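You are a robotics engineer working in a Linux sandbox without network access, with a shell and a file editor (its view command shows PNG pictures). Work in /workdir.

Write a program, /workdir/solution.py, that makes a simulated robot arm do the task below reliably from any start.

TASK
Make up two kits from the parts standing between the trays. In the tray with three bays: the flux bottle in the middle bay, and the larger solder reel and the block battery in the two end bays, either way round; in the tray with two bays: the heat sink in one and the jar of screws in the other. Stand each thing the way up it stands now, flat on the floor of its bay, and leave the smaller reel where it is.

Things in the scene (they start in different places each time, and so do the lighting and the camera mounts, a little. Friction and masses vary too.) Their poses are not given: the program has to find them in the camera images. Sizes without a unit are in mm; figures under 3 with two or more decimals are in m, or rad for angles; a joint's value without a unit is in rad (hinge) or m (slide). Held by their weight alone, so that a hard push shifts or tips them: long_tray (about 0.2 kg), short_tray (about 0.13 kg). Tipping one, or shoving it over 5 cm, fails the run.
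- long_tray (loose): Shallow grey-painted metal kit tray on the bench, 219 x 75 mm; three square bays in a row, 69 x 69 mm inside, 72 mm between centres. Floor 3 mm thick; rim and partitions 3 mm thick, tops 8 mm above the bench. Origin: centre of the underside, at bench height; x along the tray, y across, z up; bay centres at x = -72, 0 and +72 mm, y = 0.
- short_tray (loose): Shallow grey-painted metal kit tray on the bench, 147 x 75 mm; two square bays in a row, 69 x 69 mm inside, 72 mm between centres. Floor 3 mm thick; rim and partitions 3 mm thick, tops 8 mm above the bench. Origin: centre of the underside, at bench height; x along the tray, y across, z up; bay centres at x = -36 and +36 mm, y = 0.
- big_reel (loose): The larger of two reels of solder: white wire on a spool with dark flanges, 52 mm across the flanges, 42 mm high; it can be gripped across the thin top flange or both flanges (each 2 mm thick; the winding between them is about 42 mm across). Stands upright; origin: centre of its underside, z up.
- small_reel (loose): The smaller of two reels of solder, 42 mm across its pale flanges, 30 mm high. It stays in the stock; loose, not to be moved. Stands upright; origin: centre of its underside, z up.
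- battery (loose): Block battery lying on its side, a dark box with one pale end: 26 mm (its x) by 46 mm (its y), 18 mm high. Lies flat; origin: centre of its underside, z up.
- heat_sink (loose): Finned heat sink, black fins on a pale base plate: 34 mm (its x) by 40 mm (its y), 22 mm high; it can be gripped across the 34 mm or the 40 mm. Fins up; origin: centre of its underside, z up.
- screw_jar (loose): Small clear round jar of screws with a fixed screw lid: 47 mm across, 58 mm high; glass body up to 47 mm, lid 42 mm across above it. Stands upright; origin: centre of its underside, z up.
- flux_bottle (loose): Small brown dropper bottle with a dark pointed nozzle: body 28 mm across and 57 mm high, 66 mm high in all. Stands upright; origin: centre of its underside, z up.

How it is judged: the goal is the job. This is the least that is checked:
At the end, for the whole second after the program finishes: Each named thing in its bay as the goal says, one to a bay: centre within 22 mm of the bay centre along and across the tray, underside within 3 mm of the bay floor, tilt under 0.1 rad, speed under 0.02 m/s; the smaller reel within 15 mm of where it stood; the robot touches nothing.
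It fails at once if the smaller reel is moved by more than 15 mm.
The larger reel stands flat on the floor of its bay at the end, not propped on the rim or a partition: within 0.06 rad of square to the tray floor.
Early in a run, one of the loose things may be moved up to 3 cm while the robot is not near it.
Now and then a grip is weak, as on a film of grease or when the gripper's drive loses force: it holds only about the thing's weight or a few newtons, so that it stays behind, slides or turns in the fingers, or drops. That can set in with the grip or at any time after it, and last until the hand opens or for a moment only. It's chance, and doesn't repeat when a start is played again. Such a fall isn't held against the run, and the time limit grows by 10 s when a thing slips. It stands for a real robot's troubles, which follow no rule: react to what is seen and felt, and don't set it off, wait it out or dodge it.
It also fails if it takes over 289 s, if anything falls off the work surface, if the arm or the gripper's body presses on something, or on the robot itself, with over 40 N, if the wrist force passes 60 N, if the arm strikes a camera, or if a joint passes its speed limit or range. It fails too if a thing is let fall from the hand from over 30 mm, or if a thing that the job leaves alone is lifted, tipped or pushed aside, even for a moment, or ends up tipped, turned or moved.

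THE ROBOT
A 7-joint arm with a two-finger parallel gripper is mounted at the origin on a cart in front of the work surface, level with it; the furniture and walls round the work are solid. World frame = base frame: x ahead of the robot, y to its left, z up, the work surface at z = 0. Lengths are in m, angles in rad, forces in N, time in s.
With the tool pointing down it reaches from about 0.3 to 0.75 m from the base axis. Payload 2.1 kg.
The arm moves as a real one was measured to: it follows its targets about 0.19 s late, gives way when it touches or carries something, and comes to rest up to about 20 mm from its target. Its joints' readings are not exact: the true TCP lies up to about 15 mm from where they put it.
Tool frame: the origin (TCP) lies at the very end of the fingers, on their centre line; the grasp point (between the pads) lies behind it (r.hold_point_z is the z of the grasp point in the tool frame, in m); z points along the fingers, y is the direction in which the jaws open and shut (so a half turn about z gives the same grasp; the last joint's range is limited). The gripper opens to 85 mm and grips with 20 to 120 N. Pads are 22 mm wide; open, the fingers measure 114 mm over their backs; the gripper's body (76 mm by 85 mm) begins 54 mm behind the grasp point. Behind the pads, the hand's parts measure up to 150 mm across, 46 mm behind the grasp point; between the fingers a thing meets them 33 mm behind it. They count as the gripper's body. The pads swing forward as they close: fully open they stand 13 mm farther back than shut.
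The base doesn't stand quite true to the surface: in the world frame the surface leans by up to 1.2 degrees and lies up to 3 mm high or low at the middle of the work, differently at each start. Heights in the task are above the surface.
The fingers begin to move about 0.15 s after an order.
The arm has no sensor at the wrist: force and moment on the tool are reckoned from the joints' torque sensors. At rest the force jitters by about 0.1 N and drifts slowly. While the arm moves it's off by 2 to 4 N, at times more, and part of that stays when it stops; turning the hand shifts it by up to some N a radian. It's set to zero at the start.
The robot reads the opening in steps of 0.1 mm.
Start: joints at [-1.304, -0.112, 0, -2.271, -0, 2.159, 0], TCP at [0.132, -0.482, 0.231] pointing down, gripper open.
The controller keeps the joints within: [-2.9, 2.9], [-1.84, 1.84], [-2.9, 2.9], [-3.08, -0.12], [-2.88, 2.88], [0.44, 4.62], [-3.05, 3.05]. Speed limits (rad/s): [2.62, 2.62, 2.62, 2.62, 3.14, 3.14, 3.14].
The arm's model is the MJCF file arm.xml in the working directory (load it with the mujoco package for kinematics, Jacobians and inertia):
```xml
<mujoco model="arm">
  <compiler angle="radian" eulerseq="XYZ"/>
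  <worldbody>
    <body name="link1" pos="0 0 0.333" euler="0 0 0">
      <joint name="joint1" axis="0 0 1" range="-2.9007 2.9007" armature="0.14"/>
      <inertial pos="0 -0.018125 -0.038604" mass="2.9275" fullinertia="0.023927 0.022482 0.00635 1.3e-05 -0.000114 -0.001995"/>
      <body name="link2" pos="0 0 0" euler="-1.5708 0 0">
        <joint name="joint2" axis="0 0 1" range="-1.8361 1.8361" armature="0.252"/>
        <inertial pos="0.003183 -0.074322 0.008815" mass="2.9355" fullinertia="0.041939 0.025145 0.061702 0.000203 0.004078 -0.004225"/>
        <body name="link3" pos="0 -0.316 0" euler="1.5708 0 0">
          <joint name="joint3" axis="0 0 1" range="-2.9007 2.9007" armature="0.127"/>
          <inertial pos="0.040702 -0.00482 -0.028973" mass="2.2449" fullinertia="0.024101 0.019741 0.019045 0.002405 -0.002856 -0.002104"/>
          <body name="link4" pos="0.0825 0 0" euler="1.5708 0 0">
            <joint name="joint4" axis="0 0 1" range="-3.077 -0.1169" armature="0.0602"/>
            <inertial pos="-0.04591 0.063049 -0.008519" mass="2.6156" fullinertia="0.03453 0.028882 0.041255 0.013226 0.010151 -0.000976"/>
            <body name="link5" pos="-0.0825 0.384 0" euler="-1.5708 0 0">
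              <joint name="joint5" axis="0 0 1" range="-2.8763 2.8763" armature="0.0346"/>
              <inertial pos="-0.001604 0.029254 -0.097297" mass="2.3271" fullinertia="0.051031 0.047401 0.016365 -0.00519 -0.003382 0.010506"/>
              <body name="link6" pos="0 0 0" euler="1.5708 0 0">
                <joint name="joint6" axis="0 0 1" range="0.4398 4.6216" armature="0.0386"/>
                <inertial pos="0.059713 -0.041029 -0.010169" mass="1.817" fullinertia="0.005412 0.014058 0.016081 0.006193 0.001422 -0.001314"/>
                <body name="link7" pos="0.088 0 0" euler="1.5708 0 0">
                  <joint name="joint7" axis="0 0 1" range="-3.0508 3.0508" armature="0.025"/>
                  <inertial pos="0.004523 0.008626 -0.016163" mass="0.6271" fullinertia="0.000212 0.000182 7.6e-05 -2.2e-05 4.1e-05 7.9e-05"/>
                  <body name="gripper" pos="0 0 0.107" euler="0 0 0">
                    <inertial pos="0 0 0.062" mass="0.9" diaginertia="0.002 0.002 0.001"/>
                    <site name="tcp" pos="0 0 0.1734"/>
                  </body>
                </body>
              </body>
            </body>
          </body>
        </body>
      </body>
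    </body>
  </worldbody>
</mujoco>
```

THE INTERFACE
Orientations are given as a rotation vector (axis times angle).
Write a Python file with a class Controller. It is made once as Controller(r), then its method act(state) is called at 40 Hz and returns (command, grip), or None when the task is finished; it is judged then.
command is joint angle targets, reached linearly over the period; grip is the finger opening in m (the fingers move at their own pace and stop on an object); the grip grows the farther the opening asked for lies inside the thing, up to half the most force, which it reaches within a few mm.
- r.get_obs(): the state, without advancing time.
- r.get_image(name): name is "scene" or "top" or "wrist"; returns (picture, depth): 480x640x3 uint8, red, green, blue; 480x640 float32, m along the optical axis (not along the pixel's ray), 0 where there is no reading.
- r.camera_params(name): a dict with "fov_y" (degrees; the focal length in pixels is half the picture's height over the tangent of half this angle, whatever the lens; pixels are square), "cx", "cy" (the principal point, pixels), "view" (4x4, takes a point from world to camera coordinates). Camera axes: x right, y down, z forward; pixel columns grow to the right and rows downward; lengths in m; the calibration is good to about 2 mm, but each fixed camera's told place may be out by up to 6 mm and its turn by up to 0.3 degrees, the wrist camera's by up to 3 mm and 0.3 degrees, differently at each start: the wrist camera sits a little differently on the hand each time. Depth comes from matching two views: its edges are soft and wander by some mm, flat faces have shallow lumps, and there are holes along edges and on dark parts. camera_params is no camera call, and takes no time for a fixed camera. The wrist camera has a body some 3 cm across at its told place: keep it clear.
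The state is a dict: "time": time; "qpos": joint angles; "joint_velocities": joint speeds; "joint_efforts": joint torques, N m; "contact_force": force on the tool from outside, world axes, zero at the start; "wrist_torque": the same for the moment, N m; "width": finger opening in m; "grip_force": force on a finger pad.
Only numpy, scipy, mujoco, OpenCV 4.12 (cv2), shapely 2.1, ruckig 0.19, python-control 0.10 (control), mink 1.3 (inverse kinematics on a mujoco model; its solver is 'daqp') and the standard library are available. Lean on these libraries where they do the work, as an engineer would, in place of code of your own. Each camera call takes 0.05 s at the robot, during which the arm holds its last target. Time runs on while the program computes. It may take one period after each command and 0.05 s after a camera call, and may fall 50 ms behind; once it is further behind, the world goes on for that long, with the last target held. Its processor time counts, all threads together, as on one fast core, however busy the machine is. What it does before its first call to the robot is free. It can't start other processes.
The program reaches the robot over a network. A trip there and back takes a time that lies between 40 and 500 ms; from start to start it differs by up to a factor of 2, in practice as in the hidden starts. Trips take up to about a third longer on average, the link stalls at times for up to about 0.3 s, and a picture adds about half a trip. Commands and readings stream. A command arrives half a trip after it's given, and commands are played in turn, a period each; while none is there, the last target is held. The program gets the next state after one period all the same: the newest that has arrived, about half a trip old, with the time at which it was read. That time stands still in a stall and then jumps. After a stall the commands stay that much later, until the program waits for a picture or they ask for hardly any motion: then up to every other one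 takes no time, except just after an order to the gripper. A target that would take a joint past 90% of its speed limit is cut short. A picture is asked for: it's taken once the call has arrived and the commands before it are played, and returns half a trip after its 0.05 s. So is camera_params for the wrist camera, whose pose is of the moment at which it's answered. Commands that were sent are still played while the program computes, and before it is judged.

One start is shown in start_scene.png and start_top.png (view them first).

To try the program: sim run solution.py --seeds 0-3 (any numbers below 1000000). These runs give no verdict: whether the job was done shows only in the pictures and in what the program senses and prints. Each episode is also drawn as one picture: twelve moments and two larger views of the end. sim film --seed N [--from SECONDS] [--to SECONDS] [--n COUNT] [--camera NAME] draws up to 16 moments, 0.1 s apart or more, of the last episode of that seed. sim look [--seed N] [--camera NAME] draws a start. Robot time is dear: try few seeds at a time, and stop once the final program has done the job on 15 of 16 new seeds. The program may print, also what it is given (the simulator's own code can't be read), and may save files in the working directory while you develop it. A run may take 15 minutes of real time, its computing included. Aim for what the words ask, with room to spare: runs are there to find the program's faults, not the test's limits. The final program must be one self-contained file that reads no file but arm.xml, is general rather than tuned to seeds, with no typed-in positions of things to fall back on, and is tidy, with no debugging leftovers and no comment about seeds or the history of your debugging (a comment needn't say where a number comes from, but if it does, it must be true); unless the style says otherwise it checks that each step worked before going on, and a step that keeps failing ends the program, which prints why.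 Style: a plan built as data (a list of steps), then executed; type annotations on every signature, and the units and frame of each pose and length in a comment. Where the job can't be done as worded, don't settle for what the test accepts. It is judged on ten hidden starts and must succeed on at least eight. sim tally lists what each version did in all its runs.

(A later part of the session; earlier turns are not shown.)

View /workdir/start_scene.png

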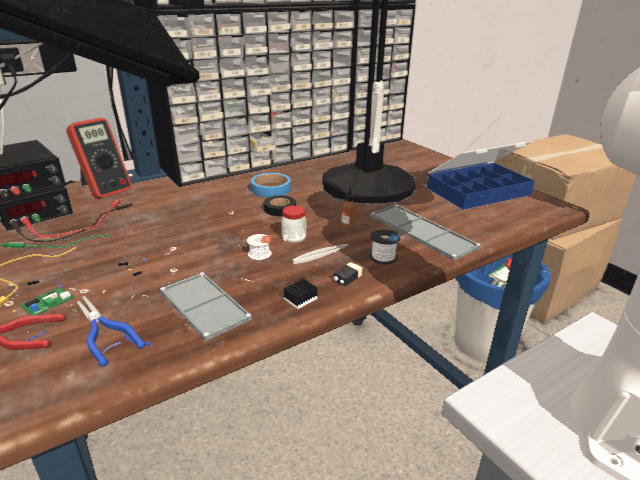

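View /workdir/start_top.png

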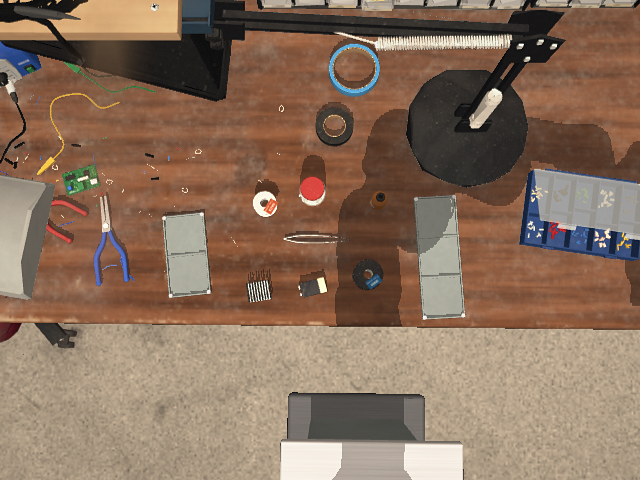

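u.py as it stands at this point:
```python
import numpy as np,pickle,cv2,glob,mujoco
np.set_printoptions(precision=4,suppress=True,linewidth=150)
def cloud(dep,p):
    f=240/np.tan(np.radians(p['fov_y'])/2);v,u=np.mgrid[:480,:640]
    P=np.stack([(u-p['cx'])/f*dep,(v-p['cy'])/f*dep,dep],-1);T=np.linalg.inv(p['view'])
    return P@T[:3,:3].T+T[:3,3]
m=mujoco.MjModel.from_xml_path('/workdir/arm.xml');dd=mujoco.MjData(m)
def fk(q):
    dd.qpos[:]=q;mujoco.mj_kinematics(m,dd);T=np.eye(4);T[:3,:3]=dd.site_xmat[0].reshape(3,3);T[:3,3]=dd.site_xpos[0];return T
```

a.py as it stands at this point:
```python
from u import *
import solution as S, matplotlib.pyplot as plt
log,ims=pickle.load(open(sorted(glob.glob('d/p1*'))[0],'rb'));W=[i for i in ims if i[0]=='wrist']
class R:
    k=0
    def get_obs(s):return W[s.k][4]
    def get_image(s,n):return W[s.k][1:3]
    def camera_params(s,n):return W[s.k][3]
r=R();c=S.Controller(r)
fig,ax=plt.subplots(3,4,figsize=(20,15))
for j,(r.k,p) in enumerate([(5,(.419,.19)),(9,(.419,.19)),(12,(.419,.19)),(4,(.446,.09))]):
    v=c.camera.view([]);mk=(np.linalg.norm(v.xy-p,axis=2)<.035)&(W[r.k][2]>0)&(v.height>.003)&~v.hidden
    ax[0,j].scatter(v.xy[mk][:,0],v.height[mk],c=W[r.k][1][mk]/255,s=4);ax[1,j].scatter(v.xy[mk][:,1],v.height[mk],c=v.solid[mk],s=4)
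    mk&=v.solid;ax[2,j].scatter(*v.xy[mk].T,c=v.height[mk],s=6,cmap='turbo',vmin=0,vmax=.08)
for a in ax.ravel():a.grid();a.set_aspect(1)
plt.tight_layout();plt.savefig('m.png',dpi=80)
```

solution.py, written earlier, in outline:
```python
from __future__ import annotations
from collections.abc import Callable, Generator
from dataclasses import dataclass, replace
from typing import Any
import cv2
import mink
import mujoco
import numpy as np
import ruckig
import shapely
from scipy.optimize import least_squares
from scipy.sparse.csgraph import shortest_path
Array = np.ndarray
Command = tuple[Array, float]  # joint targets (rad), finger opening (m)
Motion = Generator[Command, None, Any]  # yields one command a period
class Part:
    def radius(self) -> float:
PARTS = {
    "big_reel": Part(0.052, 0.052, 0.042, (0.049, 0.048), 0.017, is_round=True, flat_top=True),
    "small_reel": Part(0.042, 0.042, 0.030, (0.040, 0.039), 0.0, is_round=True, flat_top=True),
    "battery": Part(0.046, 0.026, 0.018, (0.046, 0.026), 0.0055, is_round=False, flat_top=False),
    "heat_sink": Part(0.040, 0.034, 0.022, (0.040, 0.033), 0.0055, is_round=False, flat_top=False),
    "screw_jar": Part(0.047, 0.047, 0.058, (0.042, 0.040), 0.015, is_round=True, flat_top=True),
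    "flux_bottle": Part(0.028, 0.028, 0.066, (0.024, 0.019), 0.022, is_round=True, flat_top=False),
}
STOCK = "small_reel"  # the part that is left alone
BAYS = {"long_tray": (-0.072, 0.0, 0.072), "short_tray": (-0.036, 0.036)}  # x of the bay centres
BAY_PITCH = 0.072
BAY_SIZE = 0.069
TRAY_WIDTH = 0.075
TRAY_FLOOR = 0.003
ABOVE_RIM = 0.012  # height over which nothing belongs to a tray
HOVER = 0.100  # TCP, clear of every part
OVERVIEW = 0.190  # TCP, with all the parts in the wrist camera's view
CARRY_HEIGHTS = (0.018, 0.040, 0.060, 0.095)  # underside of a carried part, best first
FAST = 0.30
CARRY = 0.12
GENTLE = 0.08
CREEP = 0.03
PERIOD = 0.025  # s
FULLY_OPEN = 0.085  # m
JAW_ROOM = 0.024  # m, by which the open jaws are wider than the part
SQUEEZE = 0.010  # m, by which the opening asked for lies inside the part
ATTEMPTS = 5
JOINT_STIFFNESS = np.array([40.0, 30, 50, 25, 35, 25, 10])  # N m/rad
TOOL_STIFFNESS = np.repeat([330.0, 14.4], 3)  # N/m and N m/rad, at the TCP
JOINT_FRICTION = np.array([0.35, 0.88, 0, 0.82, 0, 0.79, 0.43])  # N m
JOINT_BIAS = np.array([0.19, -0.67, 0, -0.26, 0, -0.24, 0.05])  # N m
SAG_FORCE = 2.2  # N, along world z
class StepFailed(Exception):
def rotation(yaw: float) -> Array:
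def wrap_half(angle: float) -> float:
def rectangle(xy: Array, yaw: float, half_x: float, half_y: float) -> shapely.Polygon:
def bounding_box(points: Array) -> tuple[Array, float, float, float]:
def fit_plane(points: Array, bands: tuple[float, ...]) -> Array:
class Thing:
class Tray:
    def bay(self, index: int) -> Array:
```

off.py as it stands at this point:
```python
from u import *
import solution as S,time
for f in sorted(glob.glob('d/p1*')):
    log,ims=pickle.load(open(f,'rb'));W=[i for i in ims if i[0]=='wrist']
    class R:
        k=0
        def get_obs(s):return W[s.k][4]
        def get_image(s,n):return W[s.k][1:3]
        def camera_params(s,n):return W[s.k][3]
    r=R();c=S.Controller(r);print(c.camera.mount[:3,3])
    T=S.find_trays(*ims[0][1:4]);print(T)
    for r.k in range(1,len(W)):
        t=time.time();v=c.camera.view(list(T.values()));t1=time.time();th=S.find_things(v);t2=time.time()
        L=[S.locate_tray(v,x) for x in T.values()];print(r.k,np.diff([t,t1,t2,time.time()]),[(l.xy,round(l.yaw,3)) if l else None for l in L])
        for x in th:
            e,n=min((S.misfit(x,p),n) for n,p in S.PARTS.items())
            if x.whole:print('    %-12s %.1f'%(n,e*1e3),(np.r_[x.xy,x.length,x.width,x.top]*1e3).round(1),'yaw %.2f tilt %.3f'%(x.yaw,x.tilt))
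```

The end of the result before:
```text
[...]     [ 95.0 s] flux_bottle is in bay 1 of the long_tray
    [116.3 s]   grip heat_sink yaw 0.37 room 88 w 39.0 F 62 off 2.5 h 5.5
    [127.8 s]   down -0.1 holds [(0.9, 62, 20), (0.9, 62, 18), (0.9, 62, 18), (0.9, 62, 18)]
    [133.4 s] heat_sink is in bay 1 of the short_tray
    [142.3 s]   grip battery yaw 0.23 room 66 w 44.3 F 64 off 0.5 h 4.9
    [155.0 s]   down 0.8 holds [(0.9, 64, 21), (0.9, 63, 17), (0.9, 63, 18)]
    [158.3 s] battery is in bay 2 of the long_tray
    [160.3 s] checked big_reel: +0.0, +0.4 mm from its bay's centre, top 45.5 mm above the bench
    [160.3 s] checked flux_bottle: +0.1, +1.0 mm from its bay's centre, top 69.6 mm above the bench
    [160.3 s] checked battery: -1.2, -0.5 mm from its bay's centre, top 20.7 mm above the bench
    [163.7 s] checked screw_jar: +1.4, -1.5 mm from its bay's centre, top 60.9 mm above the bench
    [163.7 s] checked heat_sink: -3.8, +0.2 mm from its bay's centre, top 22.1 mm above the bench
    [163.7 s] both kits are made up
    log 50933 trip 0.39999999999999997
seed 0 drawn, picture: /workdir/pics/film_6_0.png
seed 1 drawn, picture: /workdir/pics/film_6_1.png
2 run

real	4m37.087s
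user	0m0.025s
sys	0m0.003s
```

```bash
cd /workdir; ls -la d; cat > a.py <<'E'
from u import *
import os
for f in glob.glob('d/r_*.pkl'):
    U=pickle._Unpickler(open(f,'rb'))
    try: U.load()
    except Exception as e: pass
    M=list(U.memo.values())
    log=[x for x in M if isinstance(x,list) and len(x)>1000][0]
    ims=[x for x in M if isinstance(x,tuple) and len(x)==4 and isinstance(x[0],str) and isinstance(x[3],dict)]
    print(f,len(log),len(ims),ims[-1][3]['time'])
    pickle.dump((log,ims),open(f.replace('r_','s_'),'wb'));os.remove(f)
E
python a.py
```

View /workdir/pics/film_6_0.png

```text
total 217536
drwxr-xr-x 2 agent agent     4096 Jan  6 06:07 .
drwxr-xr-x 6 agent agent     4096 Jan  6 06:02 ..
-rw-r--r-- 1 agent agent  6452819 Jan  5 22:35 p0_113252434.pkl
-rw-r--r-- 1 agent agent  6452819 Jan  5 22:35 p0_118015156.pkl
-rw-r--r-- 1 agent agent 37810175 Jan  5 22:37 p1_113252434.pkl
-rw-r--r-- 1 agent agent 37810175 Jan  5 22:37 p1_118015156.pkl
-rw-r--r-- 1 agent agent 67108864 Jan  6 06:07 r_16285.pkl
-rw-r--r-- 1 agent agent 67108864 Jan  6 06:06 r_50933.pkl
d/r_16285.pkl 6010 29 86.4417
d/r_50933.pkl 5048 29 87.1
```

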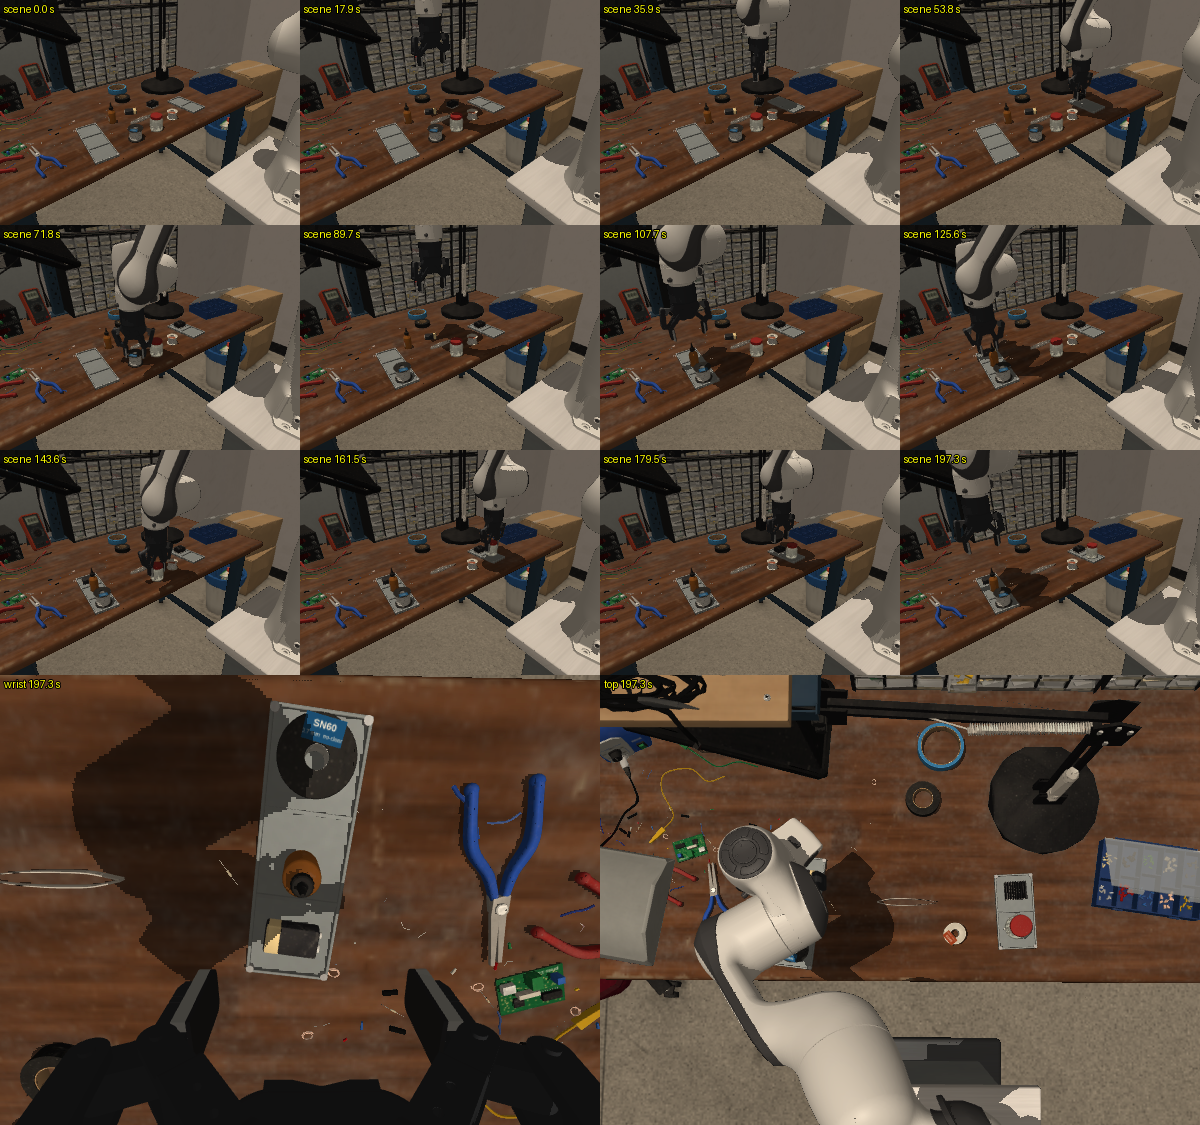

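```bash
cd /workdir; cat > rp.py <<'E'
from u import *
import solution as S
P0=pickle.load(open(sorted(glob.glob('d/p0*'))[0],'rb'))['wrist'][2]
class R:
    k=0
    def __init__(s,W):s.W=W
    def get_obs(s):return s.W[s.k][3]
    def get_image(s,n):return s.W[s.k][1:3]
    def camera_params(s,n):return P0
def load(f):
    log,ims=pickle.load(open(f,'rb'))[:2]
    W=[i if i[1].ndim==3 else (i[0],cv2.imdecode(i[1],1),cv2.imdecode(i[2],-1).astype('f4')/1e4,i[3]) for i in ims if i[0]=='wrist'];r=R(W);return log,W,r,S.Controller(r)
def show(W,r,c,ks,out):
    rows=[]
    for r.k in ks:
        im=W[r.k][1][...,::-1].copy()
        try:
            v=c.camera.view([]);h=cv2.applyColorMap(np.clip((v.height+.005)/.07*255,0,255).astype('u1'),cv2.COLORMAP_TURBO);h[~v.solid]//=2;h[v.hidden]=90;h[W[r.k][2]==0]=255
            print(r.k,W[r.k][3]['time'])
            for x in S.find_things(v):
                e,n=min((S.misfit(x,p),n) for n,p in S.PARTS.items())
                if -.2<x.xy[1] and x.xy[0]<.64:print('    %-12s %.1f'%(n,e*1e3),(np.r_[x.xy,x.length,x.width,x.top,x.peak]*1e3).round(1),'yaw %.2f tilt %.3f'%(x.yaw,x.tilt),x.whole)
        except S.StepFailed: h=cv2.applyColorMap(np.clip(W[r.k][2]*500,0,255).astype('u1'),cv2.COLORMAP_TURBO)
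        cv2.putText(im,'%d %.1f'%(r.k,W[r.k][3]['time']),(5,30),0,1,(0,255,255),2);rows.append(np.hstack([im,h]))
    if len(rows)%2:rows.append(rows[0]*0)
    cv2.imwrite(out,cv2.resize(np.vstack([np.hstack(rows[i:i+2]) for i in range(0,len(rows),2)]),None,fx=.75,fy=.75,interpolation=cv2.INTER_AREA))
E
cat > a.py <<'E'
from rp import *
import matplotlib.pyplot as plt
log,W,r,c=load('d/s_16285.pkl');show(W,r,c,range(3,13),'m.png')
t=np.array([l[2]['time'] for l in log]);a=np.array([l[0] for l in log]);p=np.array([fk(l[2]['qpos'])[:3,3] for l in log])
fig,ax=plt.subplots(4,1,figsize=(20,16))
ax[0].plot(t+.55,a[:,2],t,p[:,2]);ax[1].plot(a[:,1],a[:,0],p[:,1],p[:,0]);ax[1].set_xlim(-.2,.4);ax[1].set_ylim(.38,.65);ax[2].plot(t,[l[2]['contact_force'][2] for l in log]);ax[3].plot(t,[(l[2]['width']*1e3,l[2]['grip_force']) for l in log])
for x in ax:x.grid()
plt.tight_layout();plt.savefig('m2.png',dpi=90)
E
python a.py
```

View /workdir/m.png

View /workdir/m2.png

```text
3 10.1417
    big_reel     4.8 [428.8 184.4  49.2  43.3  42.2  44.1] yaw 1.56 tilt 0.002 False
    screw_jar    2.4 [430.   96.1  40.5  38.1  57.7  59.4] yaw 1.53 tilt 0.008 False
    small_reel   1.7 [448.5  -2.6  38.7  37.8  30.4  32.1] yaw 0.73 tilt 0.010 True
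    heat_sink    3.4 [576.5  -8.5  39.9  32.2  19.8  21.6] yaw -1.47 tilt 0.020 True
    flux_bottle  1.9 [575.5 201.3  22.5  20.1  66.5  76.8] yaw -1.09 tilt 0.557 True
    battery      1.1 [584.9  97.8  45.9  25.1  17.6  18.9] yaw 1.10 tilt 0.008 True
4 11.9167
    small_reel   2.9 [451.6  -1.2  41.3  36.5  30.5  32.3] yaw 1.57 tilt 0.005 False
    small_reel   27.1 [443.4 185.9  41.8  16.   42.5  44. ] yaw -1.56 tilt 0.004 False
    flux_bottle  16.5 [444.4  99.4  31.8  11.   57.9  59.2] yaw -1.50 tilt 0.117 False
    heat_sink    2.5 [576.7  -6.5  41.8  32.9  20.8  22.6] yaw -1.50 tilt 0.016 True
    battery      1.9 [585.3  99.7  44.5  25.   17.6  19. ] yaw 1.13 tilt 0.025 True
    flux_bottle  5.3 [574.5 201.8  20.2  15.3  66.5  80.1] yaw -0.85 tilt 0.211 True
5 14.0
    small_reel   2.5 [450.7  -2.1  40.1  36.5  30.4  32.3] yaw -1.57 tilt 0.010 False
    small_reel   26.9 [442.7 183.2  45.5  16.8  42.4  44. ] yaw 1.53 tilt 0.009 False
    flux_bottle  16.7 [444.   92.4  31.9  11.2  57.7  59.4] yaw 1.52 tilt 0.071 False
    heat_sink    5.5 [576.9  -9.4  39.9  33.   18.3  20.3] yaw -1.42 tilt 0.045 True
    battery      1.4 [585.3  97.5  46.5  24.7  17.7  19. ] yaw 1.06 tilt 0.005 True
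    flux_bottle  0.8 [576.4 198.7  23.7  18.3  67.   78.8] yaw -0.44 tilt 0.297 True
6 16.0333
    big_reel     1.3 [425.5 185.   47.8  47.4  42.3  44. ] yaw 1.47 tilt 0.002 True
    screw_jar    4.8 [425.2  95.4  38.6  36.7  57.9  59.4] yaw -0.85 tilt 0.008 True
    small_reel   2.3 [448.3  -1.7  38.7  37.1  30.4  32. ] yaw 1.56 tilt 0.002 True
    heat_sink    3.4 [576.3  -8.3  39.8  32.9  19.7  21.7] yaw -1.47 tilt 0.018 False
    battery      0.8 [583.3  98.6  46.2  25.6  17.6  18.9] yaw 1.11 tilt 0.026 True
    flux_bottle  29.8 [566.8 202.8  14.    6.1  49.4  50.7] yaw -1.53 tilt 0.890 False
7 18.1167
    big_reel     4.6 [428.6 184.9  49.4  43.4  42.3  44.2] yaw -1.56 tilt 0.003 False
    screw_jar    3.9 [429.9  95.9  38.7  37.9  57.7  59.4] yaw 1.53 tilt 0.007 False
    small_reel   1.1 [449.   -2.   39.1  38.3  30.4  32. ] yaw -1.13 tilt 0.005 True
    heat_sink    3.6 [577.4  -8.   41.1  34.1  19.8  21.8] yaw -1.45 tilt 0.010 True
    battery      1.7 [585.   98.4  45.9  24.5  17.6  19.1] yaw 1.10 tilt 0.002 True
    flux_bottle  2.7 [574.5 200.   23.   16.4  66.8  77.4] yaw -0.67 tilt 0.374 True
8 20.1083
    flux_bottle  18.2 [439.7  92.   37.4  18.9  57.8  59.2] yaw 1.51 tilt 0.024 False
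    small_reel   7.0 [453.    0.6  42.6  32.5  30.4  32.1] yaw -1.45 tilt 0.004 False
    heat_sink    18.5 [573.9   3.9  26.6  20.5  20.3  21.3] yaw 0.07 tilt 0.021 True
    battery      1.9 [584.2  99.7  46.8  24.4  17.7  19. ] yaw 1.07 tilt 0.001 True
    heat_sink    41.9 [576.2 194.5   9.8   4.   23.9  26.8] yaw -0.07 tilt 0.400 False
10 29.175
    flux_bottle  16.7 [441.4  92.   34.3  14.6  57.7  59.4] yaw 1.44 tilt 0.024 False
    small_reel   7.5 [452.4   0.9  41.3  31.6  30.4  32.3] yaw -1.51 tilt 0.004 False
    heat_sink    1.6 [574.6 -40.5  39.8  32.5  21.   22.4] yaw -1.02 tilt 0.048 True
    battery      2.4 [583.5  99.9  45.   23.9  17.6  18.9] yaw 1.06 tilt 0.003 True
    flux_bottle  37.7 [577.8 194.8  15.9   5.2  43.3  45.2] yaw -0.01 tilt 0.518 False
11 31.1917
    heat_sink    35.9 [427.   75.5  20.3   5.2  32.6  38.5] yaw 0.13 tilt 0.572 False
    small_reel   1.5 [448.3  -0.4  41.4  38.5  30.4  32.1] yaw -1.00 tilt 0.008 True
    flux_bottle  47.0 [441.9  82.4   8.1   3.5  38.4  39.5] yaw 1.01 tilt 1.926 False
12 33.1333
    screw_jar    2.7 [428.8  92.8  42.9  42.6  57.9  59.6] yaw 0.08 tilt 0.007 True
    small_reel   29.3 [437.9 170.1  39.   13.3  42.3  43.5] yaw 0.65 tilt 0.022 False
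    small_reel   2.0 [448.1  -2.7  40.8  37.2  30.6  32.2] yaw -0.99 tilt 0.005 True
    heat_sink    11.2 [571.4 -39.2  32.5  29.1  17.1  18.8] yaw 0.63 tilt 0.051 True
    battery      2.4 [584.9  97.1  47.6  24.3  17.6  19.1] yaw 1.10 tilt 0.010 True
    flux_bottle  4.2 [577.  197.8  23.5  14.8  65.9  76.2] yaw -0.09 tilt 0.381 True
```

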